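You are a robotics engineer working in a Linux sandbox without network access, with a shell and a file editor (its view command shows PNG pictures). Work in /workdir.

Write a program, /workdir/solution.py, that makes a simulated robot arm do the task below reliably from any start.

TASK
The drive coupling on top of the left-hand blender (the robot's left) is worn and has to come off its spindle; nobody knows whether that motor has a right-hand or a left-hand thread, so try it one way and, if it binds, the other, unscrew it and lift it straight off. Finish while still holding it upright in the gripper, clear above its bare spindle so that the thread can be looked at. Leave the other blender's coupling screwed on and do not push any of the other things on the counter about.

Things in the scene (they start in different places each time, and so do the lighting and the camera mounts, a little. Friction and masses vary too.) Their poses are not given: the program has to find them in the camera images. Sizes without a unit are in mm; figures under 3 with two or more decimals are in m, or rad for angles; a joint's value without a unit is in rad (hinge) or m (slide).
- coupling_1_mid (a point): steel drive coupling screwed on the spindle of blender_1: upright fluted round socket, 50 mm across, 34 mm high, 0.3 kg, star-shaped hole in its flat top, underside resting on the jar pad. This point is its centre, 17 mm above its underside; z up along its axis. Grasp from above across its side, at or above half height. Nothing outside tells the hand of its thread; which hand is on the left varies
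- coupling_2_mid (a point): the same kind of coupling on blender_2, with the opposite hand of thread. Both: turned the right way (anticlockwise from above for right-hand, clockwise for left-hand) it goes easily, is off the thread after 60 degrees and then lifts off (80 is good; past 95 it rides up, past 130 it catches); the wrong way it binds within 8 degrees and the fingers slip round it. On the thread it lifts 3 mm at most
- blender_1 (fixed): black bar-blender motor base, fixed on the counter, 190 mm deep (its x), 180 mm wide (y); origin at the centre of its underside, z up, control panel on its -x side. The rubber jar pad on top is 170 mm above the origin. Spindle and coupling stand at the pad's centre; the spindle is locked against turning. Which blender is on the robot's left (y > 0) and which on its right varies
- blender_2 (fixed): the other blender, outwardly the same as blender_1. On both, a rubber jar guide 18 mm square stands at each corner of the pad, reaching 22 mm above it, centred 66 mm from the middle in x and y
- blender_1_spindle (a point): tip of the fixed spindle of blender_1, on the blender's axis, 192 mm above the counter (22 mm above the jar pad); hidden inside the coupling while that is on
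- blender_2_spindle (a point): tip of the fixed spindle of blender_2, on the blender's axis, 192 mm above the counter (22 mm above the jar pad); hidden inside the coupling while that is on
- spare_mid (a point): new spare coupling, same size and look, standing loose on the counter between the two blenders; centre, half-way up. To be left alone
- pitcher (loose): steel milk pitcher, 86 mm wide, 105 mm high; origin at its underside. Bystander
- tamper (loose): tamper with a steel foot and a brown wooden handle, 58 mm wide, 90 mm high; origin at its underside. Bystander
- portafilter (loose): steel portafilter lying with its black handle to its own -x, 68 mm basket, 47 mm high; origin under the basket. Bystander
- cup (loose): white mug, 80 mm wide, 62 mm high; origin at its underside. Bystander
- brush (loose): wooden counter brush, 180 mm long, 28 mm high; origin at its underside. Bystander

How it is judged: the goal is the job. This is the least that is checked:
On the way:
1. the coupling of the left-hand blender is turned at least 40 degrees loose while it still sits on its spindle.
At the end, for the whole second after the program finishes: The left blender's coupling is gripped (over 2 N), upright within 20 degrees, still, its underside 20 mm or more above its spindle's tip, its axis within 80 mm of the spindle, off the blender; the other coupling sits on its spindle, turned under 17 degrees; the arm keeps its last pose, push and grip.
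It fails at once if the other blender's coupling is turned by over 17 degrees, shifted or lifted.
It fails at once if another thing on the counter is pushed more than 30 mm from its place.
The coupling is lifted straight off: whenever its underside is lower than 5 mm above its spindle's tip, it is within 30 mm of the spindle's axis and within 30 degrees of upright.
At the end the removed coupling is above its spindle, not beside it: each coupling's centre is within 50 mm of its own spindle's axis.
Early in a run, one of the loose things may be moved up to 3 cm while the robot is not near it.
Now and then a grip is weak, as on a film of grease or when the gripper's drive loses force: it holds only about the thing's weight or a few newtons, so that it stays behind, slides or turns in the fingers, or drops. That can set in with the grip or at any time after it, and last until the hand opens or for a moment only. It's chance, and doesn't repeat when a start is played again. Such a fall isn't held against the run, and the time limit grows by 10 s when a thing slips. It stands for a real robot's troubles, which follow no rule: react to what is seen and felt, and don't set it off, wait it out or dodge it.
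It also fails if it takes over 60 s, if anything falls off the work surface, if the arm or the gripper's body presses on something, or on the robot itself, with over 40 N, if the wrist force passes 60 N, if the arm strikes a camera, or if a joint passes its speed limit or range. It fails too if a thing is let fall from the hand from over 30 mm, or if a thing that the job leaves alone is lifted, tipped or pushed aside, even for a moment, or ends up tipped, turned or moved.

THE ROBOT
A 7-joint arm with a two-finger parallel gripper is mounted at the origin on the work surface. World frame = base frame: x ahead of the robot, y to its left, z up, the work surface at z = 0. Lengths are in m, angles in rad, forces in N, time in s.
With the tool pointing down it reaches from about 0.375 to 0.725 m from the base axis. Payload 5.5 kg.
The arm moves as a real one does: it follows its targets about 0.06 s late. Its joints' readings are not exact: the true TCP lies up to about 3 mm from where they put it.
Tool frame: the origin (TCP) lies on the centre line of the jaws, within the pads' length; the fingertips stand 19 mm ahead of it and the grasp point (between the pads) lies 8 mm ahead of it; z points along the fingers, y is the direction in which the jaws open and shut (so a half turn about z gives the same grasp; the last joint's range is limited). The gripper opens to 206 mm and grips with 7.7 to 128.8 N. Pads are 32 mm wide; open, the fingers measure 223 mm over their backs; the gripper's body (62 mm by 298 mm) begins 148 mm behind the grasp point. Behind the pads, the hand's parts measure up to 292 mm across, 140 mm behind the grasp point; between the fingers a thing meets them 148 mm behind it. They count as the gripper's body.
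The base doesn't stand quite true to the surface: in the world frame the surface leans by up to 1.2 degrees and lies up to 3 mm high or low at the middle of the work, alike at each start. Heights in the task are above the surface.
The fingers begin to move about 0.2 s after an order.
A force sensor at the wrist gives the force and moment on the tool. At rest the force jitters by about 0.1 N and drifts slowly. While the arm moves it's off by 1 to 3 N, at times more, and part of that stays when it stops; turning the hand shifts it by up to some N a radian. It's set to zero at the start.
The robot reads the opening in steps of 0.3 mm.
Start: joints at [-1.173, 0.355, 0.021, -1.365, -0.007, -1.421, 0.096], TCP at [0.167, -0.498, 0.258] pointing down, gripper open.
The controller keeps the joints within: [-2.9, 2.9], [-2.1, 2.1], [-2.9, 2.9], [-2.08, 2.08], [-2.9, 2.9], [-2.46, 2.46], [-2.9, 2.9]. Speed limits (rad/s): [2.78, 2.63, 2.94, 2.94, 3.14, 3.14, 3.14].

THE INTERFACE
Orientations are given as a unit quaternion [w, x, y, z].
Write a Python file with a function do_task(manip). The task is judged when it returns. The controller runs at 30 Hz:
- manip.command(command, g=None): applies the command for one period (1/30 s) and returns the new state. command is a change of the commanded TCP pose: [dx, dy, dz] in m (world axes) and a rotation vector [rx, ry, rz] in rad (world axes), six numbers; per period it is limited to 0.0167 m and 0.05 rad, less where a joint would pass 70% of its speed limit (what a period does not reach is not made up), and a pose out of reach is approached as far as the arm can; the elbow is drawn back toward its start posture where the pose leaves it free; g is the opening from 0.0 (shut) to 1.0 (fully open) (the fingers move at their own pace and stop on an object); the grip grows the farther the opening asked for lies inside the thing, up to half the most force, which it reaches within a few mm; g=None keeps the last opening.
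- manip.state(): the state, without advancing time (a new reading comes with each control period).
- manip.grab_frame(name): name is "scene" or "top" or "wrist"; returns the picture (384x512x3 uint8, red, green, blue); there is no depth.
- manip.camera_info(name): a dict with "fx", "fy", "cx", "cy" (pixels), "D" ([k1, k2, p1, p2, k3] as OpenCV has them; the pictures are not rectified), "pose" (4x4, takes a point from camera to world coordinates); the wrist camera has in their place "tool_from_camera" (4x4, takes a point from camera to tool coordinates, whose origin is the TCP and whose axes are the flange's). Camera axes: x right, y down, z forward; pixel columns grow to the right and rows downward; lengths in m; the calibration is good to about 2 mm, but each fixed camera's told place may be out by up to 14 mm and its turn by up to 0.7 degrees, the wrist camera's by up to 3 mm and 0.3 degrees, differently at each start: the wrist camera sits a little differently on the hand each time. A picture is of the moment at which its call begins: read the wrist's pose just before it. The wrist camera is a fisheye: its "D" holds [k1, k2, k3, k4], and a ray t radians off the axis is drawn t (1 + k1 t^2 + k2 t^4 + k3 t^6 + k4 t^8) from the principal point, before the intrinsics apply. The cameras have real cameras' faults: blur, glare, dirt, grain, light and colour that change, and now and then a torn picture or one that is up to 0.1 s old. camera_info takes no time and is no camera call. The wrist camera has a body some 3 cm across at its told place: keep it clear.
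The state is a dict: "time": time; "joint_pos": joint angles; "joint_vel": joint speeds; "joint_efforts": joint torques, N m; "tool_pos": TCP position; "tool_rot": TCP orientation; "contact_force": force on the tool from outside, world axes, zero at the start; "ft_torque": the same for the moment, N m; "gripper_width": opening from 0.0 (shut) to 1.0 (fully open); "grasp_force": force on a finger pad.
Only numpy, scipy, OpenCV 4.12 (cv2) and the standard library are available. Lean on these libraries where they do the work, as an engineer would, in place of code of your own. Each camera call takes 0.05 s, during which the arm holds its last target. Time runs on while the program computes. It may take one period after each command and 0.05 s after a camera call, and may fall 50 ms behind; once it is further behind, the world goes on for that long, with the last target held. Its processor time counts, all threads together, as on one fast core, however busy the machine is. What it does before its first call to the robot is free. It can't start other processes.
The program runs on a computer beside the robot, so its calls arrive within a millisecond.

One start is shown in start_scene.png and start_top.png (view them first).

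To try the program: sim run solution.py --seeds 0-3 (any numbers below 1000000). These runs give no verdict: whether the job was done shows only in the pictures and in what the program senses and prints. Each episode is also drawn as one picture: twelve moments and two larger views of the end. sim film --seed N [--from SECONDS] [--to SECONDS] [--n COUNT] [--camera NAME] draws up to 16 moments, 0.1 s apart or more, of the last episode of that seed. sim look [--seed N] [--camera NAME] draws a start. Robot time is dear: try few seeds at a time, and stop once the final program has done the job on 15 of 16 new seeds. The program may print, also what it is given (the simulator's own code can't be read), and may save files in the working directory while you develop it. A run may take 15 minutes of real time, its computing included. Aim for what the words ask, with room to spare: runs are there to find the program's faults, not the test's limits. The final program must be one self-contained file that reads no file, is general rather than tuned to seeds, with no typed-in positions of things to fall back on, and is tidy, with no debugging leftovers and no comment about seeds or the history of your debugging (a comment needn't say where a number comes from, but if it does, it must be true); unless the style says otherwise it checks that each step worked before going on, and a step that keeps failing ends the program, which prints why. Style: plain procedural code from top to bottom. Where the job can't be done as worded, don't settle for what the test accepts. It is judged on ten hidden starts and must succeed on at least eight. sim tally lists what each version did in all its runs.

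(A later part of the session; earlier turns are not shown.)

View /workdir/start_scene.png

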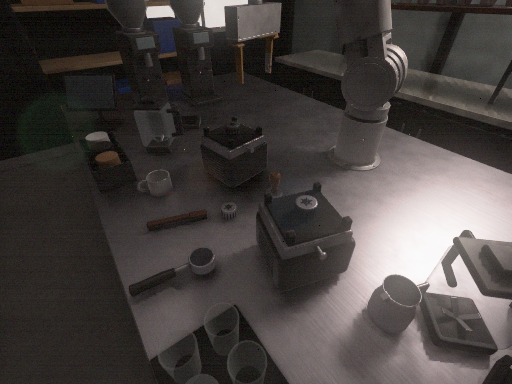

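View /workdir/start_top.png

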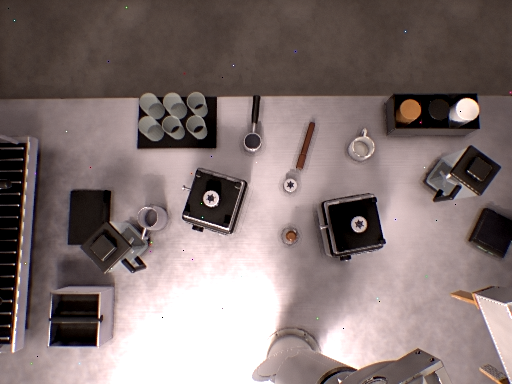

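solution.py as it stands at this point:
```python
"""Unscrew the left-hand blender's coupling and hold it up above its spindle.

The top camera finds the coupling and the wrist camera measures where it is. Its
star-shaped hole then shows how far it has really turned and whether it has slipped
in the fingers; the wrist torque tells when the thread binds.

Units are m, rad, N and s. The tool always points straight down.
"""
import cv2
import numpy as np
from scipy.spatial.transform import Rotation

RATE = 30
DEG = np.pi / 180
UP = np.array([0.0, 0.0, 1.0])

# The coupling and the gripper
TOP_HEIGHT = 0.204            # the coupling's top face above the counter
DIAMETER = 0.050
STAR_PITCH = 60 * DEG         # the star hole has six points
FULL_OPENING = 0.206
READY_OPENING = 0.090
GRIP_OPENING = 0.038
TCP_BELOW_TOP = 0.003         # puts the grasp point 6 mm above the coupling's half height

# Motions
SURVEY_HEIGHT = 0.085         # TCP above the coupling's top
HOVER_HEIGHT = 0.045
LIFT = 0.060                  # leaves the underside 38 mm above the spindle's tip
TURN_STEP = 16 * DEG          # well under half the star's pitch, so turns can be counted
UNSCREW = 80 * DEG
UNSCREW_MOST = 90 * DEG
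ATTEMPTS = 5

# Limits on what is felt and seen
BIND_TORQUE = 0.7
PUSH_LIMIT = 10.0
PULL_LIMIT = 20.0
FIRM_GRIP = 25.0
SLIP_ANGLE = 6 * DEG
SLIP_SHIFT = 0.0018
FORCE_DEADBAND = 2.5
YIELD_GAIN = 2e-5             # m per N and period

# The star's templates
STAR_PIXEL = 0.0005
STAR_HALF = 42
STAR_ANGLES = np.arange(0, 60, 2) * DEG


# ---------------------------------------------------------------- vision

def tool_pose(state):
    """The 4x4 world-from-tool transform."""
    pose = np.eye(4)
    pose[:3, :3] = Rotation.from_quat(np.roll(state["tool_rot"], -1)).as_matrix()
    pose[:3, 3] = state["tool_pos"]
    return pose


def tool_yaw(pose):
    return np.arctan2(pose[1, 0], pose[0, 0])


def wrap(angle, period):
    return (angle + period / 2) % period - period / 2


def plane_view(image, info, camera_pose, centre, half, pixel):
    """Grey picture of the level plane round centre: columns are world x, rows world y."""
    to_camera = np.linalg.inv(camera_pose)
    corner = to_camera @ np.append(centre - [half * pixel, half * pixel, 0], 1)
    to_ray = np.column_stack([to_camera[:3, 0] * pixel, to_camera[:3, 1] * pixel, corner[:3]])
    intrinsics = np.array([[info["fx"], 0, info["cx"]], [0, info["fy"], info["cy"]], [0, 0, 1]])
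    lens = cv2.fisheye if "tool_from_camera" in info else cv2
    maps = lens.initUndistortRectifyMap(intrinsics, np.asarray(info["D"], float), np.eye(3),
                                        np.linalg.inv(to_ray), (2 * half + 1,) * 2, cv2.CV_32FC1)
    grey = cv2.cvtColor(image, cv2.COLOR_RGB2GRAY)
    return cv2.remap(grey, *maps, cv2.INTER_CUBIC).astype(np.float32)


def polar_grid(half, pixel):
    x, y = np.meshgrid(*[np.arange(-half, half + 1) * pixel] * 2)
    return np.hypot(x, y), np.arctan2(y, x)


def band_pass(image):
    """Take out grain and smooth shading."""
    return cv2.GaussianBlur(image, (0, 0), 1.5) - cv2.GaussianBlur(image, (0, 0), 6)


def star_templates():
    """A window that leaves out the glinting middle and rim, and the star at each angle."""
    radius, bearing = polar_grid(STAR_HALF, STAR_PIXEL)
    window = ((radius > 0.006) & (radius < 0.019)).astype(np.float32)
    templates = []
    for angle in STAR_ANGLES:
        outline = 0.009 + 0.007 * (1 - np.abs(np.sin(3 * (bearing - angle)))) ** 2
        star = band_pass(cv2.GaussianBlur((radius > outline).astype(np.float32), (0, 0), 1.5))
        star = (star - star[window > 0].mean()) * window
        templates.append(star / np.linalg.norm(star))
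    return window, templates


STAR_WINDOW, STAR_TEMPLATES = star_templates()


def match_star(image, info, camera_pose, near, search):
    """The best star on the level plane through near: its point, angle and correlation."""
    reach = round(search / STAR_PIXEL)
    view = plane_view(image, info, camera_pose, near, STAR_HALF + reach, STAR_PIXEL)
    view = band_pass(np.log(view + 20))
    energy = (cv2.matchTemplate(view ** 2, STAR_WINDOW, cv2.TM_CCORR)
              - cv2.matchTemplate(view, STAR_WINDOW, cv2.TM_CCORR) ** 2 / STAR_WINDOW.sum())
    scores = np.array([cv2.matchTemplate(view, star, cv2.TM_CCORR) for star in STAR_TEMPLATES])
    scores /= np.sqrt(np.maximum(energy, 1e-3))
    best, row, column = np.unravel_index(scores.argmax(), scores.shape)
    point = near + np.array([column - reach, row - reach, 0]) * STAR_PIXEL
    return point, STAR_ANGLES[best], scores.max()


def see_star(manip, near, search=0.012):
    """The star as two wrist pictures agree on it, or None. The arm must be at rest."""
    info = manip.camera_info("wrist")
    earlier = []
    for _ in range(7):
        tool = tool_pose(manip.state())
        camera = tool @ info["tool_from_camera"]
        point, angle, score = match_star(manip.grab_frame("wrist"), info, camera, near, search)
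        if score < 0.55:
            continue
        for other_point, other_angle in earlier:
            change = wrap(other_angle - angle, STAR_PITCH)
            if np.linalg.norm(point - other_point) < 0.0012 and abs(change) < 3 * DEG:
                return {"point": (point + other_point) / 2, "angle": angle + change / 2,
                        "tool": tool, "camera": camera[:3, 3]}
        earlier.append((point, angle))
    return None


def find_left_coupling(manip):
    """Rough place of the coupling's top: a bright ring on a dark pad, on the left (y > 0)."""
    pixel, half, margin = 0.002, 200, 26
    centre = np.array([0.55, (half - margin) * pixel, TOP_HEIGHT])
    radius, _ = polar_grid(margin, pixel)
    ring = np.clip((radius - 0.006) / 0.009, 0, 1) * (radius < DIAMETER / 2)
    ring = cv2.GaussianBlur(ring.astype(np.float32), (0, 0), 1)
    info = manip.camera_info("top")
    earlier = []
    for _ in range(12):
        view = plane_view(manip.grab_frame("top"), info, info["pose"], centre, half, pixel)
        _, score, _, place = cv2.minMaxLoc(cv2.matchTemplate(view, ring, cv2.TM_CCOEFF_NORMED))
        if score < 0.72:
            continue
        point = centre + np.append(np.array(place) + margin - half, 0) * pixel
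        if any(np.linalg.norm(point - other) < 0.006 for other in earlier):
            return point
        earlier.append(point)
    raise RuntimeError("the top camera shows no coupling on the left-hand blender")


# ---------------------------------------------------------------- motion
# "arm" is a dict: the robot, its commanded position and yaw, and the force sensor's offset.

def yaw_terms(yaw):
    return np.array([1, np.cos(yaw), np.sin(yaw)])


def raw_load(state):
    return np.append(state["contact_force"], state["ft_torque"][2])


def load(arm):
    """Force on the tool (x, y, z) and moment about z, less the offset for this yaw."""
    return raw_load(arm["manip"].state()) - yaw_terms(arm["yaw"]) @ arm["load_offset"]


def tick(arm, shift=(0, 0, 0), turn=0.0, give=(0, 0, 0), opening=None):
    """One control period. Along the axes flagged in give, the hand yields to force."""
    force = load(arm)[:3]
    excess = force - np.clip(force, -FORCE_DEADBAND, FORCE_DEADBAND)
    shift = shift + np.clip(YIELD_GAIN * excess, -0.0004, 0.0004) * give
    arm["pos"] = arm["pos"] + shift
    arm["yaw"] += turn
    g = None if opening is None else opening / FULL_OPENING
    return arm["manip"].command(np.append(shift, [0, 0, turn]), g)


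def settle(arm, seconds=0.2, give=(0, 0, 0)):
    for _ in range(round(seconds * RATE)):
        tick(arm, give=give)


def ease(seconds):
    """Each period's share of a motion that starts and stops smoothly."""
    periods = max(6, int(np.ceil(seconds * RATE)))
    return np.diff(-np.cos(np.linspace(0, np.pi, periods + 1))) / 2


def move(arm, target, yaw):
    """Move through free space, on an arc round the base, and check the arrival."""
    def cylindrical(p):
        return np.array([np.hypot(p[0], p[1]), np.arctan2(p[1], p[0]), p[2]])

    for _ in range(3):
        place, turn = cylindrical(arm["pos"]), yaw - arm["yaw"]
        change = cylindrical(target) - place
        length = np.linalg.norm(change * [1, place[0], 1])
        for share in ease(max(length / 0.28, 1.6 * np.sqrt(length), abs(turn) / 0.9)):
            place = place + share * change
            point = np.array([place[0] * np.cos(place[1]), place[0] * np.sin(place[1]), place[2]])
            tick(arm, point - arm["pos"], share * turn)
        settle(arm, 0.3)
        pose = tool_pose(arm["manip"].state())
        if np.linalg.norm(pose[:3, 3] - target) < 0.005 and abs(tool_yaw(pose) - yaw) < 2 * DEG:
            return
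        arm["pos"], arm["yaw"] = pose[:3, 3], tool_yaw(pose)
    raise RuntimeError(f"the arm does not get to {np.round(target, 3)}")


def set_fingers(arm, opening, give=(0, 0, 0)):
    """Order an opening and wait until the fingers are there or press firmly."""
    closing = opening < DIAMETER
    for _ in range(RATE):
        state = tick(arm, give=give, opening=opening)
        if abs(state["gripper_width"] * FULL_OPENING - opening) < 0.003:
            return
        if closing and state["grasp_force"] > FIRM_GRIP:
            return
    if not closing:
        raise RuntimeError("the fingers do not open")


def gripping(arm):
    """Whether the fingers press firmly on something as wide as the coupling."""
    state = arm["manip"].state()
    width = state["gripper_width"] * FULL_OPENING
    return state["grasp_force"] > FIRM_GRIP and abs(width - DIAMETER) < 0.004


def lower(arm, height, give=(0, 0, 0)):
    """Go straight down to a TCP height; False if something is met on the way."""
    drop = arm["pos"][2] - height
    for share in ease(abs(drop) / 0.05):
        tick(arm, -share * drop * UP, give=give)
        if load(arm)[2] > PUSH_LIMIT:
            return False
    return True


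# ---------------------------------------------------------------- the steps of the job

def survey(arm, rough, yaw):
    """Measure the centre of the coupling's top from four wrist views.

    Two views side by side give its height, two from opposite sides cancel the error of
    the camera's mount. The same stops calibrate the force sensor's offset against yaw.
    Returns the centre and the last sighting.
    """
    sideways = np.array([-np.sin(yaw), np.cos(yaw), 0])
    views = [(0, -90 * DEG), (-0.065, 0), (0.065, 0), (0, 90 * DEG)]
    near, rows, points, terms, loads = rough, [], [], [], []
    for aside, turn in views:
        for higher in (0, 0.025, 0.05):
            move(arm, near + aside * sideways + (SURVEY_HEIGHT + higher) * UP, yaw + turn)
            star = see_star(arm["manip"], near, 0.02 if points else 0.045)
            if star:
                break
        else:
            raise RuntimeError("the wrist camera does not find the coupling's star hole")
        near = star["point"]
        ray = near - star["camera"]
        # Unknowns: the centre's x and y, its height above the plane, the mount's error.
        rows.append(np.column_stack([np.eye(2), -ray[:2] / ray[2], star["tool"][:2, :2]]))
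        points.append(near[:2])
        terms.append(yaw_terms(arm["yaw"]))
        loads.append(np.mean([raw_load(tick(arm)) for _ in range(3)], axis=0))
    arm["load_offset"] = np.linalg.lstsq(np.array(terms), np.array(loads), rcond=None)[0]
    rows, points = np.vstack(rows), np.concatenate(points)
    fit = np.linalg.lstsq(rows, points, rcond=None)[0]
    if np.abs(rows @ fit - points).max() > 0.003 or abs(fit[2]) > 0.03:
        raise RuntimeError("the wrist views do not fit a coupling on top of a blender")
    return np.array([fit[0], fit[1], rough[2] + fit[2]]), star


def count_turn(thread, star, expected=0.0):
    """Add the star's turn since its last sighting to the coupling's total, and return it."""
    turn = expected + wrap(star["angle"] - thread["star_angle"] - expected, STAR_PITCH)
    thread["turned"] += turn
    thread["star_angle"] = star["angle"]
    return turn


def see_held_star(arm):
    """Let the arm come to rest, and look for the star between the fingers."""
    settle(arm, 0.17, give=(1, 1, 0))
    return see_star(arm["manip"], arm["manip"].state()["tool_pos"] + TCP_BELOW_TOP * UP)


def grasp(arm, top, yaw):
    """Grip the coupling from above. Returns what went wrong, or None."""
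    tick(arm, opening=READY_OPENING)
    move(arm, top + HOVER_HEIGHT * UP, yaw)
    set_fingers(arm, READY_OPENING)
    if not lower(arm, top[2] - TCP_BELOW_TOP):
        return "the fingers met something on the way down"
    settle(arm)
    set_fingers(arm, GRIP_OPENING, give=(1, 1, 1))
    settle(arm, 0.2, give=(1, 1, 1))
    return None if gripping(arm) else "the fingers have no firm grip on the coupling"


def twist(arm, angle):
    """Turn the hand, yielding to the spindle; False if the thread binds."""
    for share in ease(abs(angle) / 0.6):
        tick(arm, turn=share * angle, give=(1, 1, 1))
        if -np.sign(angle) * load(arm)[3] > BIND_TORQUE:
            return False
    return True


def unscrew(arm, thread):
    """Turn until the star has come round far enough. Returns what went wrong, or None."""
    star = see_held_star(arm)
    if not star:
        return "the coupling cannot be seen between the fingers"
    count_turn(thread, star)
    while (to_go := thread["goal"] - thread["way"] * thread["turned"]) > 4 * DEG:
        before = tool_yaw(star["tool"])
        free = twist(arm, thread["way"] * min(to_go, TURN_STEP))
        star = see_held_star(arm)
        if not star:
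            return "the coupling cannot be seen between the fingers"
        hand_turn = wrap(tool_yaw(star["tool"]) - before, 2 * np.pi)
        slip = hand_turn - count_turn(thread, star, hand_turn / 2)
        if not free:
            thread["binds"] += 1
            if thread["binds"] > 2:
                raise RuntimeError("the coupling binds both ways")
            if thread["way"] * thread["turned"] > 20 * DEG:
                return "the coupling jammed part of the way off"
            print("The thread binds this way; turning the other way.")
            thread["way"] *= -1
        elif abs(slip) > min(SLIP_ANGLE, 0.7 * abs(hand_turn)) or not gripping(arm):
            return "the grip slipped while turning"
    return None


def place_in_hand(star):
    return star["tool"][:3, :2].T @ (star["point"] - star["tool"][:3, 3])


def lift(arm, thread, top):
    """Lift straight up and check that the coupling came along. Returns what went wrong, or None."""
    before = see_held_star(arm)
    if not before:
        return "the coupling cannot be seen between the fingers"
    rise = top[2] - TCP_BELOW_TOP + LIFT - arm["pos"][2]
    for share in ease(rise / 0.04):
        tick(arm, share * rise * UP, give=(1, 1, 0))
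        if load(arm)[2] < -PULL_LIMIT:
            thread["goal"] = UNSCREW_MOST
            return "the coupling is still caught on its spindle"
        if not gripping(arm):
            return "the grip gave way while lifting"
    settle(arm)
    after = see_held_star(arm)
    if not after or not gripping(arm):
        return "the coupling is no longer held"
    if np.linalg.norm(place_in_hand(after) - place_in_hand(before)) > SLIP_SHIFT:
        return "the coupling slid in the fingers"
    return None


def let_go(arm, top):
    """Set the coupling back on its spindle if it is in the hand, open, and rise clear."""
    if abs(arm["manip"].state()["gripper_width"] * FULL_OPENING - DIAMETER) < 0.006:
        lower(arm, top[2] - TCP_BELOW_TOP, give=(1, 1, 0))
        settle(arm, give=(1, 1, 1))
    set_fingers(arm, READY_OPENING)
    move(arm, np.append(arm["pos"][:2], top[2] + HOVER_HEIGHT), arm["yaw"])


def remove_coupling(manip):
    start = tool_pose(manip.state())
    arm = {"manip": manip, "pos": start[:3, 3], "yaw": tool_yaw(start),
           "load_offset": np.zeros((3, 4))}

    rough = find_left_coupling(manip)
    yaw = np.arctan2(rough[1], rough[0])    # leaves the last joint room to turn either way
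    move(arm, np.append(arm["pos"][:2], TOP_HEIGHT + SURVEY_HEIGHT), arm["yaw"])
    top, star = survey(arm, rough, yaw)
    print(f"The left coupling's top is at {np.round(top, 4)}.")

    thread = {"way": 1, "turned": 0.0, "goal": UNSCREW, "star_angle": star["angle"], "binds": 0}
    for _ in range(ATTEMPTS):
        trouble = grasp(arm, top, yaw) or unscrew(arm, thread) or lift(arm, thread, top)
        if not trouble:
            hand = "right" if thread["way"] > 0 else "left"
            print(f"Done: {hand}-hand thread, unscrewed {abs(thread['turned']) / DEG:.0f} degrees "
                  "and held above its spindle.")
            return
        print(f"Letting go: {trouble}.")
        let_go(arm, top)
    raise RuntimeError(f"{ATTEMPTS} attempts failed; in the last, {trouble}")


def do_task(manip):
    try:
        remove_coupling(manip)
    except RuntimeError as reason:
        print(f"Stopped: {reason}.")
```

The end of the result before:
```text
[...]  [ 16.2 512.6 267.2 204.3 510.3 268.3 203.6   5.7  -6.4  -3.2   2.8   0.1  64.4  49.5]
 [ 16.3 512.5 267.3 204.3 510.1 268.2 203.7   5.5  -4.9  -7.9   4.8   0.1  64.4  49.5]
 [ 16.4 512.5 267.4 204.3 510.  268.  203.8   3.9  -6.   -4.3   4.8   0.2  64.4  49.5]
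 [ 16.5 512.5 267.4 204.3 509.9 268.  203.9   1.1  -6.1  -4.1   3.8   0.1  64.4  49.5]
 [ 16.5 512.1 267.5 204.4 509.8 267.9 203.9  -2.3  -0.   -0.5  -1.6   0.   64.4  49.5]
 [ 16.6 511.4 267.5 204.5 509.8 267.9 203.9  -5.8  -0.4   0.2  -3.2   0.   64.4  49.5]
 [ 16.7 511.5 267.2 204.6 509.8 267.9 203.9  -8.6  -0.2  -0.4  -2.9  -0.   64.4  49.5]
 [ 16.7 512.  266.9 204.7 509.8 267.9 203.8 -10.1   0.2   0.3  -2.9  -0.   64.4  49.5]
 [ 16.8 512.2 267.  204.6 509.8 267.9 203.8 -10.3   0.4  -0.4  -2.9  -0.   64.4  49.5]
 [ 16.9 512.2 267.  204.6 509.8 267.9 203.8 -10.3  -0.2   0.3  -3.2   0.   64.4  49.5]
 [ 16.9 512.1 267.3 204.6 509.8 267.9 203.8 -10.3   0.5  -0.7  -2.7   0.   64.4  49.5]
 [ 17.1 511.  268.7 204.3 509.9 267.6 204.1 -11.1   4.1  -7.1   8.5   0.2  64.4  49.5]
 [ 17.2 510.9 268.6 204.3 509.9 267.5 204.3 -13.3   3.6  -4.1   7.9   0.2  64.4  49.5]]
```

```bash
cd /workdir; python3 - <<'E'
s=open('solution.py').read()
def rep(a,b):
    global s
    assert s.count(a)==1,a
    s=s.replace(a,b)
rep("YIELD_GAIN = 2e-5  ","YIELD_GAIN = 1.2e-5")
rep("TURN_STEP =","FEEL_SPEED = 0.011            # for motions that may end in a hard stop\nTURN_STEP =")
a=s.index("def lower("); b=s.index("# ---------------------------------------------------------------- the steps")
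s=s[:a]+'''def go_vertically(arm, height, speed, carry_on):
    """Go straight to a TCP height, yielding sideways; False as soon as carry_on() fails."""
    pace = 0.0
    while abs(to_go := height - arm["pos"][2]) > 1e-6:
        pace = min(speed, pace + ACCELERATION / RATE, np.sqrt(ACCELERATION * abs(to_go)))
        state = tick(arm, np.clip(to_go, -pace / RATE, pace / RATE) * UP, give=(1, 1, 0))
        if not carry_on():
            tick(arm, (state["tool_pos"][2] - arm["pos"][2]) * UP)    # take back the lead
            return False
    return True


def lower(arm, height, speed):
    """Go straight down to a TCP height; False if something is met on the way."""
    return go_vertically(arm, height, speed, lambda: load(arm)[2] < PUSH_LIMIT)


'''+s[b:]
rep("TURN_STEP =","FREE_SPEED = 0.055\nACCELERATION = 0.25\nTURN_STEP =")
rep("if not lower(arm, top[2] - TCP_BELOW_TOP):","if not lower(arm, top[2] - TCP_BELOW_TOP, FREE_SPEED):")
rep("lower(arm, top[2] - TCP_BELOW_TOP, give=(1, 1, 0))","lower(arm, top[2] - TCP_BELOW_TOP, FEEL_SPEED)")
a=s.index("    rise = top[2]"); b=s.index("    settle(arm)\n    after")
s=s[:a]+'''    for rise, speed in ((THREAD_CHECK, FEEL_SPEED), (LIFT, FREE_SPEED)):
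        if not go_vertically(arm, top[2] - TCP_BELOW_TOP + rise, speed,
                             lambda: gripping(arm) and load(arm)[2] > -PULL_LIMIT):
            if not gripping(arm):
                return "the grip gave way while lifting"
            thread["goal"] = UNSCREW_MOST
            return "the coupling is still caught on its spindle"
'''+s[b:]
rep("LIFT = 0.060 ","THREAD_CHECK = 0.007          # farther than the thread would let it lift\nLIFT = 0.060 ")
rep('''    set_fingers(arm, READY_OPENING)
    if not lower''','''    set_fingers(arm, READY_OPENING)
    star = see_star(arm["manip"], top)
    print('  hover',star and ((star["point"]-top)*1e3).round(1))
    if not star or np.linalg.norm(star["point"] - top) > SEAT_TOLERANCE:
        return "the coupling is not seen on its spindle"
    if not lower''')
rep("SLIP_ANGLE =","SEAT_TOLERANCE = 0.012\nSLIP_ANGLE =")
open('solution.py','w').write(s)
E
cat > inj.py <<'E'

_do2=do_task
class _W:
    def __init__(s,m): s.m=m; s.g=None; s.left=0; s.fired=False; s.z0=None
    def __getattr__(s,n): return getattr(s.m,n)
    def command(s,c,g=None):
        st=s.m.state()
        if g is not None:
            s.g=g
            if g>.3: s.left=0
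        if st['grasp_force']>50 and s.z0 is None: s.z0=st['tool_pos'][2]; s.t0=st['time']
        if not s.fired and s.z0 and _TRIG(st['tool_pos'][2]-s.z0,st['time']-s.t0): s.fired=True; s.left=_N; print('  inject',st['time'])
        if s.left>0: s.left-=1; return s.m.command(c,_G/206)
        return s.m.command(c,s.g)
def do_task(m): _do2(_W(m))
E
mk(){ (cat solution.py dbg_tail.py inj.py; echo "$2") > $1; }
mk ia.py "_TRIG=lambda z,t:z>.052;_N=999;_G=52"
mk ib.py "_TRIG=lambda z,t:z>.045;_N=1;_G=50.2"
mk ic.py "_TRIG=lambda z,t:t>2.0;_N=15;_G=52"
sim run ia.py --seeds 4-5; sim run ib.py --seeds 6; sim run ic.py --seeds 7
```

```text
seed 4: ran (35.2 s)
  peaks (forces smoothed over 0.04 s; joint_speed as a share of its limit): {'wrist_N': 16.7, 'joint_speed': 0.46}
  printed:
    The left coupling's top is at [0.555  0.2233 0.204 ].
      hover [0.  0.5 0. ]
      t14.4 (array([0.1, 0.1]), 44, np.float64(22.5)) [-0.  -0.1 -2.3 -0. ] sc0.93
      t15.1 (array([0.4, 0.3]), 0, np.float64(38.5)) [-0.2 -0.1 -3.6  0. ] sc0.90
      t15.8 (array([ 0., -0.]), 16, np.float64(54.5)) [-0.3  0.2 -2.5  0. ] sc0.91
      t16.6 (array([ 0.6, -0.3]), 32, np.float64(70.5)) [-3.7  7.7 -3.7 -0. ] sc0.91
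      t17.3 (array([ 0.3, -0.2]), 48, np.float64(86.5)) [-3.5  9.  -2.5 -0. ] sc0.90
      t18.0 (array([ 0.6, -0. ]), 4, np.float64(102.5)) [-2.2  7.3 -1.9 -0. ] sc0.91
      t18.3 (array([0. , 0.1]), 4, np.float64(102.5)) [-2.7  5.9 -3.9 -0. ] sc0.91
      inject 19.9667
    Letting go: the grip gave way while lifting.
      hover [-1.  0.  0.]
      t31.3 (array([-0.7,  0.3]), 2, np.float64(22.5)) [-0.2 -0.1 -2.6  0. ] sc0.91
      t31.5 (array([-0.6,  0.4]), 2, np.float64(22.5)) [-0.5 -0.2 -2.4  0. ] sc0.90
      t33.9 (array([-0.7,  0.3]), 2, np.float64(22.5)) [ 0.1  0.1 -2.3  0. ] sc0.91
    Done: right-hand thread, unscrewed 78 degrees and held above its spindle.
      minscore 0.85 frames 32 end [33.8, 555.7, 223.3, 262.0, 555.0, 223.3, 261.0, 22.5, -0.2, 0.1, -2.5, 0.0, 64.4, 49.8]
seed 5: ran (40.07 s)
  peaks (forces smoothed over 0.04 s; joint_speed as a share of its limit): {'wrist_N': 27.92, 'joint_speed': 0.47}
  printed:
    The left coupling's top is at [0.4976 0.267  0.2057].
      hover [1.5 0.2 0. ]
      t14.6 (array([1.8, 1. ]), 18, np.float64(28.5)) [ 0.2 -0.4 -1.1 -0. ] sc0.84
      t15.3 (array([2.8, 0.7]), 22, np.float64(44.5)) [-0.1  0.1 -0.3 -0. ] sc0.90
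    Letting go: the grip slipped while turning.
      hover [ 2.5 -0.5  0. ]
      t19.7 (array([2. , 0.5]), 22, np.float64(28.5)) [-5.2 -6.9 24.3 -0. ] sc0.85
      t20.4 (array([2.1, 0.7]), 38, np.float64(44.5)) [-0.  -1.3  5.2 -0.1] sc0.90
      t21.1 (array([2.2, 0.4]), 54, np.float64(60.5)) [ 0.2 -0.4 -3.1 -0. ] sc0.86
      t21.9 (array([1.9, 0.4]), 10, np.float64(76.5)) [-3.7  6.2 -8.5  0. ] sc0.90
      t22.6 (array([2.2, 0.4]), 26, np.float64(92.5)) [-2.6  6.6  0.2 -0. ] sc0.90
      t23.2 (array([2.3, 0.6]), 36, np.float64(102.5)) [-6.   5.8 -1.1 -0. ] sc0.89
      t23.4 (array([2. , 0.5]), 36, np.float64(102.5)) [ 2.1  9.1 -1.8 -0. ] sc0.89
      inject 24.9333
    Letting go: the grip gave way while lifting.
      hover [1. 0. 0.]
      t36.1 (array([0.7, 0.7]), 36, np.float64(28.5)) [ 0.1  0.3 -3.3 -0. ] sc0.89
      t36.4 (array([0.9, 0.6]), 36, np.float64(28.5)) [-0.1  0.3 -3.2  0. ] sc0.90
      t38.8 (array([0.7, 0.7]), 36, np.float64(28.5)) [ 0.1 -0.1 -3.4  0. ] sc0.90
    Done: right-hand thread, unscrewed 80 degrees and held above its spindle.
      minscore 0.79 frames 38 end [38.7, 498.2, 267.0, 263.6, 497.6, 267.0, 262.7, 28.5, -0.5, -0.1, -3.3, 0.0, 64.4, 49.5]
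seed 4 drawn, picture: /workdir/pics/film_12_4.png
seed 5 drawn, picture: /workdir/pics/film_12_5.png
2 run
seed 6: ran (25.73 s)
  peaks (forces smoothed over 0.04 s; joint_speed as a share of its limit): {'wrist_N': 29.08, 'joint_speed': 0.47}
  printed:
    The left coupling's top is at [0.5143 0.2066 0.2093].
      hover [-0.5 -0.8  0. ]
    Letting go: the fingers have no firm grip on the coupling.
      inject 15.1667
      hover [ 0.  -0.5  0. ]
      t18.4 (array([0.3, 0.6]), 0, np.float64(21.8)) [-0.1  0.4  0.6 -0. ] sc0.90
      t19.1 (array([0.4, 0.3]), 16, np.float64(37.8)) [ 0.  -5.2  5.  -0.1] sc0.89
      t19.8 (array([0.3, 0.3]), 32, np.float64(53.9)) [ 0.3 -0.1 -2.6 -0. ] sc0.90
      t20.6 (array([0.5, 0.5]), 48, np.float64(69.9)) [-0.9  2.1 -4.9  0. ] sc0.91
      t21.3 (array([0.8, 0.4]), 4, np.float64(85.8)) [-4.3 10.6 -3.4 -0. ] sc0.90
      t21.9 (array([0.8, 0.5]), 16, np.float64(97.8)) [-2.4 10.1 -3.3 -0. ] sc0.91
      t22.2 (array([0.3, 0.7]), 16, np.float64(97.8)) [ 0.2  8.6 -1.9 -0. ] sc0.90
      t24.4 (array([0.4, 0.4]), 16, np.float64(97.8)) [ 0.  -0.4 -2.8 -0. ] sc0.90
    Done: right-hand thread, unscrewed 80 degrees and held above its spindle.
      minscore 0.84 frames 28 end [24.3, 513.8, 206.5, 267.4, 513.9, 206.9, 266.3, 97.8, 0.1, -0.4, -2.8, 0.0, 64.4, 49.5]
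seed 6 drawn, picture: /workdir/pics/film_13_6.png
1 run
seed 7: ran (28.13 s)
  peaks (forces smoothed over 0.04 s; joint_speed as a share of its limit): {'wrist_N': 29.51, 'joint_speed': 0.46}
  printed:
    The left coupling's top is at [0.5231 0.2618 0.208 ].
      hover [-1.   0.5  0. ]
      t14.5 (array([-0.4, -0.8]), 12, np.float64(26.6)) [-0.2 -0.8 -1.3  0. ] sc0.92
      t15.2 (array([ 0.7, -0.7]), 18, np.float64(42.6)) [-1.6  1.1 -0.1 -0.1] sc0.92
    Letting go: the grip slipped while turning.
      inject 16.1
      hover [0.  0.5 0. ]
      t19.6 (array([ 0.9, -0.7]), 16, np.float64(26.6)) [-5.8 -7.  25.9 -0. ] sc0.92
      t20.1 (array([ 1.2, -1. ]), 20, np.float64(32.3)) [ 3.2  2.9  5.4 -2.4] sc0.92
    The thread binds this way; turning the other way.
      t20.8 (array([ 0.8, -0.8]), 6, np.float64(16.8)) [ -2.4   2.4 -15.2   0. ] sc0.93
      t21.5 (array([ 1. , -0.8]), 50, np.float64(0.7)) [-0.6 -0.1 -2.8  0. ] sc0.93
      t22.3 (array([ 1.1, -0.5]), 34, np.float64(-15.3)) [-0.5  0.2 -3.1  0. ] sc0.93
      t23.0 (array([ 1.3, -1. ]), 18, np.float64(-31.2)) [-0.8 -0.  -2.9 -0. ] sc0.92
      t23.7 (array([ 1.1, -1. ]), 2, np.float64(-47.2)) [-0.1  0.3 -2.8  0. ] sc0.91
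      t24.2 (array([ 1.3, -1.1]), 54, np.float64(-55.3)) [-0.2  0.3 -2.7 -0. ] sc0.91
      t24.5 (array([ 1. , -0.9]), 54, np.float64(-55.2)) [-0.5 -1.2 -0.1  0. ] sc0.91
      t26.8 (array([ 0.8, -1.2]), 54, np.float64(-55.2)) [-0.5  0.1 -2.8 -0. ] sc0.91
    Done: left-hand thread, unscrewed 80 degrees and held above its spindle.
      minscore 0.86 frames 36 end [26.7, 523.2, 263.0, 266.6, 522.0, 262.7, 265.0, -55.2, -0.1, 0.1, -2.7, 0.0, 64.4, 49.5]
seed 7 drawn, picture: /workdir/pics/film_14_7.png
1 run
```

```bash
cd /workdir; python3 -c "
import numpy as np,pickle,glob
np.set_printoptions(linewidth=200,suppress=True,precision=1,threshold=100000)
F=sorted(glob.glob('d/r_*'))
L,I=pickle.load(open(F[-2],'rb')); print(L[(L[:,0]>13.7)&(L[:,0]<15)][::2]);print(L[(L[:,0]>17)&(L[:,0]<19)][::2])
L,I=pickle.load(open(F[-1],'rb')); print(L[(L[:,0]>14)&(L[:,0]<15.3)][::2]);print(L[(L[:,0]>18)&(L[:,0]<20.3)][::2])
"; sim film --seed 5 --from 24.5 --to 26 --n 8 --camera scene
```

```text
[[ 13.7 514.3 206.2 205.9 514.3 206.6 206.3  21.8   0.3  -0.2  -0.2   0.    0.   81.3]
 [ 13.8 514.1 206.1 205.6 514.3 206.6 206.3  21.8   0.1  -0.2   0.3  -0.    0.   66.3]
 [ 13.9 514.  206.1 205.5 514.3 206.6 206.3  21.8  -3.7   7.3  -0.6  -0.   21.8  49.8]
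 [ 13.9 514.1 206.1 205.5 514.2 206.7 206.3  21.8  -3.1  -0.9   8.    0.   64.4  49.5]
 [ 14.  514.1 206.1 205.4 514.2 206.7 206.5  21.8  -7.1  -2.   12.5   0.   64.4  49.5]
 [ 14.1 514.2 206.2 205.4 514.1 206.7 206.7  21.8   1.7   0.6   1.3  -0.   48.2  49.5]
 [ 14.1 514.2 206.2 205.3 514.1 206.7 206.5  21.8   0.2  -0.1   2.1  -0.1  15.4  50. ]
 [ 14.2 514.1 206.2 205.2 514.1 206.7 206.3  21.8   0.8  -0.1   1.9  -0.1  14.3  50. ]
 [ 14.3 514.  206.1 205.2 514.1 206.7 206.3  21.8   0.4  -0.1  -0.8  -0.   14.2  50. ]
 [ 14.3 513.8 206.2 205.4 514.1 206.7 206.3  21.8   0.1   0.2  -0.7  -0.   14.2  50. ]
 [ 14.4 513.8 206.2 205.8 514.1 206.7 206.3  21.8  -0.    0.2  -1.1  -0.   14.2  50. ]
 [ 14.5 514.  206.3 206.2 514.1 206.7 206.3  21.8  -0.    0.1  -1.    0.   14.2  50. ]
 [ 14.5 514.1 206.3 206.4 514.1 206.7 206.3  21.8  -0.3  -0.1  -0.9   0.   14.2  50. ]
 [ 14.6 514.1 206.3 206.6 514.1 206.7 206.3  21.8  -0.2   0.4   0.1  -0.    0.   52.7]
 [ 14.7 514.2 206.3 206.7 514.1 206.7 206.3  21.8   0.    0.2   0.5   0.    0.   65.8]
 [ 14.7 514.3 206.3 206.7 514.1 206.7 206.3  21.8  -0.    0.1   0.6  -0.    0.   81.3]
 [ 14.8 514.2 206.3 206.7 514.1 206.7 206.3  21.8  -0.    0.2   0.4   0.    0.   87.7]
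 [ 14.9 514.3 206.3 206.8 514.1 206.7 210.1  21.8   0.    0.    0.    0.    0.   89.4]
 [ 14.9 513.2 205.8 208.7 514.1 206.7 220.3  21.8   1.    0.8  -3.2  -0.    0.   89.9]]
[[ 17.  514.8 204.7 213.6 514.3 206.6 211.1  21.8   0.   -0.6  -0.4   0.    0.   89.9]
 [ 17.1 514.3 205.3 210.7 514.3 206.6 209.   21.8  -0.3   0.2   0.5   0.    0.   89.9]
 [ 17.2 514.1 205.6 208.6 514.3 206.6 207.4  21.8  -0.1   0.5  -0.2   0.    0.   89.9]
 [ 17.2 514.2 205.9 207.2 514.3 206.6 206.4  21.8  -0.2   0.3  -0.1  -0.    0.   89.9]
 [ 17.3 514.3 206.  206.5 514.3 206.6 206.3  21.8  -0.2   0.4   0.1  -0.    0.   89.9]
 [ 17.4 514.3 206.1 206.5 514.3 206.6 206.3  21.8  -0.2   0.    0.4  -0.    0.   89.9]
 [ 17.4 514.3 206.1 206.5 514.3 206.6 206.3  21.8   0.1   0.4   0.1  -0.    0.   89.9]
 [ 17.5 514.3 206.1 206.5 514.3 206.6 206.3  21.8   0.2   0.5   0.1  -0.    0.   89.9]
 [ 17.6 514.3 206.1 206.5 514.3 206.6 206.3  21.8   0.2   0.4   0.3  -0.    0.   89.9]
 [ 17.6 514.3 206.1 206.5 514.3 206.6 206.3  21.8   0.    0.2   0.2   0.    0.   89.9]
 [ 17.7 514.3 206.1 206.5 514.3 206.6 206.3  21.8   0.2   0.2  -0.1  -0.    0.   86.9]
 [ 17.8 514.3 206.1 206.5 514.3 206.6 206.3  21.8   0.1   0.4   0.3  -0.    0.   74.1]
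 [ 17.8 514.3 206.1 206.5 514.3 206.6 206.3  21.8   0.1   0.1   0.2  -0.    0.   58.1]
 [ 17.9 514.3 206.1 206.5 514.3 206.7 206.3  21.8   0.1   0.1   0.6   0.   64.4  49.5]
 [ 18.  514.3 206.1 206.5 514.3 206.7 206.3  21.8  -0.    0.2   0.5   0.   64.4  49.5]
 [ 18.  514.3 206.1 206.4 514.3 206.7 206.3  21.8  -0.    0.5   0.6  -0.   64.4  49.5]
 [ 18.1 514.3 206.1 206.4 514.3 206.7 206.3  21.8   0.2   0.2   0.7   0.   64.4  49.5]
 [ 18.2 514.3 206.1 206.5 514.3 206.7 206.3  21.8   0.1   0.3   0.6   0.   64.4  49.5]
 [ 18.2 514.3 206.1 206.4 514.3 206.7 206.3  21.8   0.    0.5   0.5   0.   64.4  49.5]
 [ 18.4 514.3 206.1 206.5 514.3 206.7 206.3  22.    0.3  -0.7   0.8  -0.   64.4  49.5]
 [ 18.5 514.2 206.5 206.4 514.3 206.6 206.3  23.5   1.6  -6.2  12.   -0.2  64.4  49.5]
 [ 18.5 514.3 206.9 206.3 514.3 206.5 206.7  26.3  -4.8  -6.6  33.9  -0.5  64.4  49.5]
 [ 18.6 514.6 207.5 206.3 514.2 206.4 207.3  29.8  -2.3  -6.   16.8  -0.3  64.4  49.5]
 [ 18.7 514.4 207.8 206.4 514.2 206.3 207.7  33.3  -4.2  -8.2  18.2  -0.3  64.4  49.5]
 [ 18.7 514.2 207.8 206.4 514.2 206.2 208.   36.1  -0.7  -7.   11.   -0.1  64.4  49.5]
 [ 18.8 514.  207.8 206.4 514.2 206.1 208.2  37.6   0.3  -5.9   7.1  -0.1  64.4  49.5]
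 [ 18.9 514.  207.7 206.4 514.2 206.  208.2  37.8   0.4  -5.7   4.9  -0.1  64.4  49.5]
 [ 18.9 514.  207.7 206.4 514.2 205.9 208.2  37.8  -0.2  -5.    5.   -0.1  64.4  49.5]]
[[ 14.  522.8 261.3 204.2 523.1 261.8 205.   26.6  -0.7   1.3  -0.6  -0.   39.3  50. ]
 [ 14.1 522.9 261.3 204.1 523.1 261.8 205.1  26.6  -3.5  -1.3   8.    0.   64.4  49.5]
 [ 14.2 522.9 261.3 204.1 523.  261.8 205.3  26.6  -7.7  -3.1  13.3   0.   64.4  49.5]
 [ 14.2 523.  261.4 204.1 522.9 261.8 205.5  26.6  -0.   -0.1   0.1   0.   64.4  49.5]
 [ 14.3 522.9 261.4 204.  522.9 261.8 205.5  26.6   0.6  -0.1  -0.    0.   12.   50.3]
 [ 14.4 522.9 261.3 204.1 522.9 261.8 205.5  26.6   0.1  -0.4  -1.5   0.   10.2  50.3]
 [ 14.5 522.9 261.4 205.  522.9 261.8 205.5  26.8  -0.3  -0.3  -1.3   0.   10.1  50.3]
 [ 14.6 523.  261.4 205.4 522.9 261.8 205.5  28.3  -1.    1.4  -1.1  -0.   10.1  50.3]
 [ 14.7 523.1 261.4 205.7 522.9 261.8 205.5  31.1  -0.7   1.1  -0.6  -0.   10.1  50.3]
 [ 14.7 523.  261.4 205.8 522.9 261.8 205.5  34.6  -0.4  -0.3  -0.2   0.   10.1  50. ]
 [ 14.8 522.8 261.3 205.8 522.9 261.8 205.5  38.    0.5  -0.5   0.4  -0.   10.1  50. ]
 [ 14.9 522.7 261.5 205.7 522.9 261.8 205.5  40.8   0.6   0.5   1.5  -0.   10.1  50. ]
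 [ 14.9 522.6 261.6 205.7 522.9 261.8 205.5  42.4   0.1  -0.4   1.   -0.1  10.1  50. ]
 [ 15.  522.5 261.5 205.8 522.9 261.8 205.5  42.6  -0.4   0.   -0.3  -0.1  10.1  50. ]
 [ 15.1 522.5 261.5 205.8 522.9 261.8 205.5  42.6  -1.    1.1  -0.3  -0.1  10.1  50. ]
 [ 15.1 522.5 261.5 205.8 522.9 261.8 205.5  42.6  -1.5   1.2   0.   -0.1  10.1  50. ]]
[[ 18.  522.1 263.6 226.4 523.1 261.8 223.4  26.6   0.2   0.1   0.2   0.    0.   89.9]
 [ 18.1 522.6 263.2 223.  523.1 261.8 219.7  26.6  -0.    0.4  -0.5   0.    0.   89.9]
 [ 18.2 522.9 262.5 219.4 523.1 261.8 216.   26.6  -0.    0.3  -0.3  -0.    0.   89.9]
 [ 18.2 523.  261.9 215.8 523.1 261.8 212.7  26.6  -0.2  -0.1   0.2   0.    0.   89.9]
 [ 18.3 522.8 261.6 212.3 523.1 261.8 209.9  26.6  -0.3  -0.4  -0.4  -0.    0.   89.9]
 [ 18.4 522.6 261.4 209.4 523.1 261.8 207.7  26.6  -0.7   0.1  -0.5   0.    0.   89.9]
 [ 18.4 522.6 261.4 207.3 523.1 261.8 206.2  26.6  -0.5  -0.   -0.1  -0.    0.   89.9]
 [ 18.5 522.8 261.5 205.9 523.1 261.8 205.2  26.6  -0.1  -0.1  -0.4  -0.    0.   89.9]
 [ 18.6 522.9 261.6 205.3 523.1 261.8 205.   26.6  -0.3   0.1  -0.6  -0.    0.   89.9]
 [ 18.6 522.9 261.6 205.2 523.1 261.8 205.   26.6  -0.4  -0.1   0.   -0.    0.   89.9]
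 [ 18.7 522.9 261.6 205.2 523.1 261.8 205.   26.6  -0.5  -0.   -0.2   0.    0.   89.9]
 [ 18.8 522.9 261.6 205.2 523.1 261.8 205.   26.6  -0.3  -0.   -0.3   0.    0.   89.9]
 [ 18.8 522.9 261.6 205.2 523.1 261.8 205.   26.6  -0.2  -0.2  -0.2  -0.    0.   89.9]
 [ 18.9 522.9 261.6 205.2 523.1 261.8 205.   26.6  -0.3  -0.   -0.3   0.    0.   89.9]
 [ 19.  522.9 261.6 205.2 523.1 261.8 205.   26.6  -0.2  -0.5  -0.2   0.    0.   86.9]
 [ 19.  522.9 261.6 205.2 523.1 261.8 205.   26.6  -0.4  -0.2  -0.2  -0.    0.   74.1]
 [ 19.1 522.9 261.6 205.2 523.1 261.8 205.   26.6   0.2  -0.6  -0.1  -0.    0.   58.1]
 [ 19.2 522.8 261.7 205.1 523.1 261.8 205.   26.6   3.3  -5.3   6.5  -0.   64.4  49.5]
 [ 19.2 522.8 261.7 205.1 523.1 261.7 205.2  26.6   0.4  -7.3   9.   -0.1  64.4  49.5]
 [ 19.3 522.8 261.7 205.1 523.1 261.6 205.3  26.6  -1.7  -8.4  11.1  -0.1  64.4  49.5]
 [ 19.4 522.9 261.7 205.1 523.1 261.5 205.4  26.6  -4.2  -7.5  14.1  -0.1  64.4  49.5]
 [ 19.4 522.9 261.7 205.1 523.  261.3 205.4  26.6  -5.3  -7.7  18.5  -0.1  64.4  49.5]
 [ 19.5 522.9 261.7 205.  523.  261.2 205.4  26.6  -5.   -7.   24.1  -0.   64.4  49.5]
 [ 19.7 522.9 261.7 205.  522.9 261.1 206.   27.4  -7.2  -7.4  27.2  -0.1  64.4  49.5]
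 [ 19.7 523.  261.8 205.  522.8 261.  206.6  29.6  -5.9  -5.5  20.6  -0.3  64.4  49.5]
 [ 19.8 523.1 261.9 205.1 522.7 260.9 207.   32.8  -5.1  -5.7  14.2  -1.7  64.4  49.5]
 [ 19.9 523.  261.9 205.1 522.7 260.8 207.   32.8   4.2  -4.9   9.2  -2.6  64.4  49.5]
 [ 19.9 522.9 261.9 205.1 522.7 260.8 207.   32.8   5.9  -0.3   4.3  -2.4  64.4  49.5]
 [ 20.1 522.9 261.8 205.1 522.8 260.8 207.   32.6   2.9   3.    5.4  -2.4  64.4  49.5]
 [ 20.2 522.9 261.8 205.1 522.8 260.8 207.1  31.    3.3   2.8   5.9  -1.6  64.4  49.5]
 [ 20.2 522.8 261.8 205.2 522.8 260.9 207.1  28.3   5.2   8.    2.   -0.3  64.4  49.5]]
picture: /workdir/pics/part_0_5.png
```

```bash
cd /workdir; python3 - <<'E'
s=open('solution.py').read()
def rep(a,b):
    global s
    assert s.count(a)==1,a
    s=s.replace(a,b)
rep('''    print('  hover',star and ((star["point"]-top)*1e3).round(1))\n''','')
rep("BIND_TORQUE = 0.7","BIND_TORQUE = 1.0             # N m\nBIND_RANGE = 14 * DEG         # the wrong way, the coupling stops within this")
rep("DIAMETER = 0.050\n","DIAMETER = 0.050\nWEIGHT = 3.0\n")
rep('''Along the axes flagged in give, the hand yields to force."""
    force = load(arm)[:3]
''','''Along the axes flagged in give, the hand yields to force.

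    It only yields vertically with the coupling in hand, so that weight is left out.
    """
    force = load(arm)[:3] + WEIGHT * UP
''')
a=s.index("def see_star("); b=s.index("def find_left_coupling")
fn=s[a:b]; s=s[:a]+s[b:]
fn=fn.replace("def see_star(manip, near, search=0.012):","def see_star(arm, near, search=0.012, give=(0, 0, 0)):")
fn=fn.replace('    info = manip.camera','    manip = arm["manip"]\n    info = manip.camera')
fn=fn.replace("tool_pose(manip.state())","tool_pose(tick(arm, give=give))")
rep("def survey(",fn+"def survey(")
s=s.replace('see_star(arm["manip"], ','see_star(arm, ')
rep('''    settle(arm, 0.17, give=(1, 1, 0))
    return see_star(arm, arm["manip"].state()["tool_pos"] + TCP_BELOW_TOP * UP)''','''    settle(arm, 0.13, give=(1, 1, 1))
    near = arm["manip"].state()["tool_pos"] + TCP_BELOW_TOP * UP
    return see_star(arm, near, give=(1, 1, 1))''')
rep('''            if thread["way"] * thread["turned"] > 20 * DEG:''','''            if thread["way"] * thread["turned"] > BIND_RANGE:''')
rep('''or not gripping(arm):
            return "the grip slipped while turning"''','''or not gripping(arm):
            if not thread["binds"] and thread["way"] * thread["turned"] < BIND_RANGE:
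                thread["way"] *= -1    # a slippery grip can hide a bind from the wrist
            return "the grip slipped while turning"''')
rep("ease(abs(angle) / 0.6)","ease(abs(angle) / TURN_SPEED)")
rep("TURN_STEP =","TURN_SPEED = 0.4\nTURN_STEP =")
rep('''"""Lift straight up and check that the coupling came along. Returns what went wrong, or None."""''','''"""Lift straight up and check that it came along. Returns what went wrong, or None."""''')
open('solution.py','w').write(s)
E
cat solution.py dbg_tail.py > dbg.py
cat solution.py dbg_tail.py inj.py > ib.py; echo "_TRIG=lambda z,t:z>.040 and t>4;_N=3;_G=50.9" >> ib.py
sim run ib.py --seeds 8-9; sim run dbg.py --seeds 10-11
```

```text
seed 8: ran (35.2 s)
  peaks (forces smoothed over 0.04 s; joint_speed as a share of its limit): {'wrist_N': 20.08, 'joint_speed': 0.47}
  printed:
    The left coupling's top is at [0.4934 0.2708 0.2086].
      t14.9 (array([-1. , -0.9]), 8, np.float64(28.2)) [-0.7  2.  -3.3  0.1] sc0.93
      t15.9 (array([-0.4, -1.1]), 23, np.float64(44.2)) [-0.1  0.  -2.5  0. ] sc0.93
      t16.9 (array([-0.1, -1.1]), 38, np.float64(60.3)) [-0.1 -0.  -2.7  0. ] sc0.93
      t17.9 (array([-0.4, -1.5]), 54, np.float64(76.2)) [-0.9  0.6 -2.7  0. ] sc0.92
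      t18.9 (array([ 0.1, -1.2]), 10, np.float64(92.3)) [-0.1  0.2 -2.6 -0. ] sc0.93
      t19.9 (array([ 1.1, -1.3]), 26, np.float64(108.2)) [-0.4  0.  -2.2  0. ] sc0.92
      t20.5 (array([ 0.4, -1.2]), 32, np.float64(114.2)) [-0.3  0.2 -2.7  0. ] sc0.92
      t20.8 (array([ 0.5, -1.4]), 32, np.float64(114.2)) [-0.5 -0.1 -2.4  0. ] sc0.91
      inject 22.1
    Letting go: the grip gave way while lifting.
      t31.2 (array([-0. , -1.1]), 32, np.float64(28.2)) [-1.1 -0.  -2.9  0. ] sc0.92
      t31.5 (array([ 0.1, -1. ]), 32, np.float64(28.2)) [-0.5  0.2 -2.9  0. ] sc0.92
      t33.9 (array([-0.1, -1.1]), 32, np.float64(28.2)) [ 0.2 -0.  -2.4  0. ] sc0.93
    Done: right-hand thread, unscrewed 80 degrees and held above its spindle.
      minscore 0.87 frames 34 end [33.8, 493.6, 270.9, 266.7, 492.8, 270.8, 265.6, 28.2, 0.2, -0.1, -2.6, 0.0, 64.4, 49.5]
seed 9: ran (35.5 s)
  peaks (forces smoothed over 0.04 s; joint_speed as a share of its limit): {'wrist_N': 32.44, 'joint_speed': 0.46}
  printed:
    The left coupling's top is at [0.5476 0.201  0.2073].
      t14.7 (array([-0. ,  1.6]), 16, np.float64(20.5)) [  1.7   0.1 -13.4  -0. ] sc0.90
      t15.3 (array([-0. ,  1.1]), 24, np.float64(27.7)) [-4.7  2.3 -8.5 -2. ] sc0.90
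    The thread binds this way; turning the other way.
      t16.3 (array([-0.3,  1.5]), 8, np.float64(12.2)) [-1.4  4.9 -6.5  0. ] sc0.90
      t17.3 (array([0.1, 1.5]), 52, np.float64(-3.9)) [-2.4  1.  -2.5  0. ] sc0.91
      t18.3 (array([0.3, 1.3]), 36, np.float64(-20.2)) [ 0.5 -1.7  0.4  0. ] sc0.93
      t19.3 (array([0.5, 1.2]), 20, np.float64(-36.1)) [  2.9 -10.5   8.9   0.1] sc0.93
      t20.3 (array([0.6, 1.4]), 4, np.float64(-52.1)) [-0.1 -5.3 -2.2 -0. ] sc0.92
      t21.0 (array([0.2, 1.1]), 58, np.float64(-59.1)) [ 0.1 -0.2 -2.7 -0. ] sc0.89
      t21.3 (array([0.1, 1.1]), 58, np.float64(-59.1)) [ 1.2 -0.1 -2.9 -0. ] sc0.89
      inject 22.6
    Letting go: the grip gave way while lifting.
      t31.5 (array([0.5, 1.3]), 56, np.float64(20.5)) [-1.1 -0.2 -2.3 -0. ] sc0.89
      t31.8 (array([0.8, 1.3]), 56, np.float64(20.5)) [-2.  -0.4 -2.4 -0. ] sc0.89
      t34.2 (array([0.6, 1.3]), 56, np.float64(20.7)) [-0.3  0.  -2.4 -0. ] sc0.90
    Done: left-hand thread, unscrewed 81 degrees and held above its spindle.
      minscore 0.83 frames 36 end [34.2, 547.3, 202.1, 264.9, 547.6, 201.0, 264.3, 20.5, -0.4, -0.2, -2.5, -0.0, 64.4, 49.5]
seed 8 drawn, picture: /workdir/pics/film_16_8.png
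seed 9 drawn, picture: /workdir/pics/film_16_9.png
2 run
seed 10: ran (23.75 s)
  peaks (forces smoothed over 0.04 s; joint_speed as a share of its limit): {'wrist_N': 14.87, 'joint_speed': 0.46}
  printed:
    The left coupling's top is at [0.556  0.1929 0.2059].
      t14.6 (array([-1.7, -2.1]), 46, np.float64(19.2)) [  2.9   0.6 -16.1   0. ] sc0.93
      t15.6 (array([-1.6, -2.3]), 2, np.float64(35.2)) [-0.6 -0.2 -5.1 -0. ] sc0.93
      t16.6 (array([-1.4, -2.1]), 18, np.float64(51.3)) [ 0.3 -0.  -2.4  0. ] sc0.92
      t17.6 (array([-1.4, -2.1]), 34, np.float64(67.3)) [-0.4  0.8 -2.5 -0. ] sc0.92
      t18.6 (array([-1. , -2.5]), 50, np.float64(83.3)) [-2.9  7.4 -4.  -0. ] sc0.92
      t19.7 (array([-1.3, -2.2]), 6, np.float64(99.2)) [-0.3  4.7 -2.1 -0. ] sc0.91
      t20.0 (array([-1.8, -2.5]), 6, np.float64(99.2)) [-1.   0.3 -2.4  0. ] sc0.91
      t22.4 (array([-1.7, -2.2]), 6, np.float64(99.2)) [ 0.4 -0.2 -2.5 -0. ] sc0.91
    Done: right-hand thread, unscrewed 80 degrees and held above its spindle.
      minscore 0.85 frames 27 end [22.4, 555.7, 193.4, 264.0, 555.7, 193.8, 262.9, 99.2, 0.2, 0.0, -2.5, -0.0, 64.4, 49.8]
seed 11: ran (24.9 s)
  peaks (forces smoothed over 0.04 s; joint_speed as a share of its limit): {'wrist_N': 26.34, 'joint_speed': 0.48}
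  printed:
    The left coupling's top is at [0.4659 0.1754 0.2058].
      t14.7 (array([-2.8,  1.4]), 46, np.float64(21.3)) [-0.2  0.1 -5.2 -0. ] sc0.89
      t15.3 (array([-2.5,  1.5]), 54, np.float64(28.3)) [  4.3   6.8 -11.4  -1.8] sc0.88
    The thread binds this way; turning the other way.
      t16.3 (array([-2.4,  1.3]), 38, np.float64(12.7)) [-6.2 -2.8 12.5  0. ] sc0.92
      t17.3 (array([-2.3,  1.3]), 22, np.float64(-3.4)) [ 0.9 -8.3  8.  -0. ] sc0.90
      t18.3 (array([-2.1,  1.2]), 6, np.float64(-19.4)) [-1.2 -3.7 -1.7  0. ] sc0.85
      t19.3 (array([-2.1,  1.2]), 50, np.float64(-35.4)) [-0.3 -1.  -2.1  0. ] sc0.83
      t20.3 (array([-1.7,  1.2]), 34, np.float64(-51.4)) [ 0.  -0.  -2.6 -0. ] sc0.86
      t20.9 (array([-2.4,  1. ]), 28, np.float64(-57.4)) [-0.4 -0.3 -2.3  0. ] sc0.89
      t21.2 (array([-2.2,  1.4]), 28, np.float64(-57.3)) [-0.2  0.1 -2.4 -0. ] sc0.89
      t23.6 (array([-2.3,  1.1]), 28, np.float64(-57.3)) [-0.1  0.1 -2.2  0. ] sc0.90
    Done: left-hand thread, unscrewed 80 degrees and held above its spindle.
      minscore 0.81 frames 30 end [23.6, 466.8, 175.8, 264.2, 465.7, 175.6, 262.8, -57.3, 0.1, 0.2, -2.6, -0.0, 64.4, 49.8]
seed 10 drawn, picture: /workdir/pics/film_18_10.png
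seed 11 drawn, picture: /workdir/pics/film_18_11.png
2 run
```

```bash
cd /workdir; python3 -c "
import numpy as np,pickle,glob
np.set_printoptions(linewidth=200,suppress=True,precision=1,threshold=100000)
for f in sorted(glob.glob('d/r_*'))[-4:]:
  L,I=pickle.load(open(f,'rb')); L=L[L[:,0]>12]; n=np.linalg.norm(L[:,8:11],axis=1); print(L[n.argmax()], L[L[:,0]>22][np.linalg.norm(L[L[:,0]>22][:,8:11],axis=1).argmax()][[0,8,9,10]])
"; sim run solution.py --seeds 100-107
```

```text
[ 26.1 546.9 200.7 224.5 546.4 201.1 226.4 -59.1  -9.6  -1.7  31.9   0.   16.1  38. ] [26.1 -9.6 -1.7 31.9]
[ 25.5 493.2 270.4 225.3 493.1 270.8 225.4 114.2  -2.8   1.3  22.3   0.   11.4  38. ] [25.5 -2.8  1.3 22.3]
[ 14.3 555.9 192.4 201.9 556.  192.9 203.3  19.2  -8.8  -1.9  14.3   0.   64.4  49.8] [22.3  0.2 -0.1 -2.6]
[ 15.6 465.2 175.2 203.3 465.8 176.1 201.9  22.5   5.1   9.7 -25.8  -0.1  64.4  49.5] [22.1 -0.  -0.  -3.3]
seed 100: ran (23.82 s)
  peaks (forces smoothed over 0.04 s; joint_speed as a share of its limit): {'wrist_N': 14.78, 'joint_speed': 0.46}
  printed:
    The left coupling's top is at [0.544 0.232 0.208].
    Done: right-hand thread, unscrewed 80 degrees and held above its spindle.
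seed 101: ran (24.93 s)
  peaks (forces smoothed over 0.04 s; joint_speed as a share of its limit): {'wrist_N': 30.4, 'joint_speed': 0.46}
  printed:
    The left coupling's top is at [0.5547 0.2082 0.2079].
    The thread binds this way; turning the other way.
    Done: left-hand thread, unscrewed 80 degrees and held above its spindle.
seed 102: ran (23.83 s)
  peaks (forces smoothed over 0.04 s; joint_speed as a share of its limit): {'wrist_N': 18.25, 'joint_speed': 0.47}
  printed:
    The left coupling's top is at [0.4765 0.2308 0.2051].
    Done: right-hand thread, unscrewed 80 degrees and held above its spindle.
seed 103: ran (24.08 s)
  peaks (forces smoothed over 0.04 s; joint_speed as a share of its limit): {'wrist_N': 14.96, 'joint_speed': 0.47}
  printed:
    The left coupling's top is at [0.5076 0.271  0.2074].
    Done: right-hand thread, unscrewed 80 degrees and held above its spindle.
seed 104: ran (23.92 s)
  peaks (forces smoothed over 0.04 s; joint_speed as a share of its limit): {'wrist_N': 15.15, 'joint_speed': 0.46}
  printed:
    The left coupling's top is at [0.5445 0.2415 0.2074].
    Done: right-hand thread, unscrewed 80 degrees and held above its spindle.
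seed 105: ran (23.9 s)
  peaks (forces smoothed over 0.04 s; joint_speed as a share of its limit): {'wrist_N': 14.45, 'joint_speed': 0.47}
  printed:
    The left coupling's top is at [0.5245 0.2713 0.208 ].
    Done: right-hand thread, unscrewed 80 degrees and held above its spindle.
seed 106: ran (24.77 s)
  peaks (forces smoothed over 0.04 s; joint_speed as a share of its limit): {'wrist_N': 28.32, 'joint_speed': 0.46}
  printed:
    The left coupling's top is at [0.5587 0.1762 0.2068].
    The thread binds this way; turning the other way.
    Done: left-hand thread, unscrewed 78 degrees and held above its spindle.
seed 107: ran (23.82 s)
  peaks (forces smoothed over 0.04 s; joint_speed as a share of its limit): {'wrist_N': 14.81, 'joint_speed': 0.46}
  printed:
    The left coupling's top is at [0.5252 0.2201 0.2054].
    Done: right-hand thread, unscrewed 80 degrees and held above its spindle.
seed 100 drawn, picture: /workdir/pics/film_26_100.png
seed 101 drawn, picture: /workdir/pics/film_26_101.png
seed 102 drawn, picture: /workdir/pics/film_26_102.png
seed 103 drawn, picture: /workdir/pics/film_26_103.png
seed 104 drawn, picture: /workdir/pics/film_26_104.png
seed 105 drawn, picture: /workdir/pics/film_26_105.png
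seed 106 drawn, picture: /workdir/pics/film_26_106.png
seed 107 drawn, picture: /workdir/pics/film_26_107.png
8 run
```

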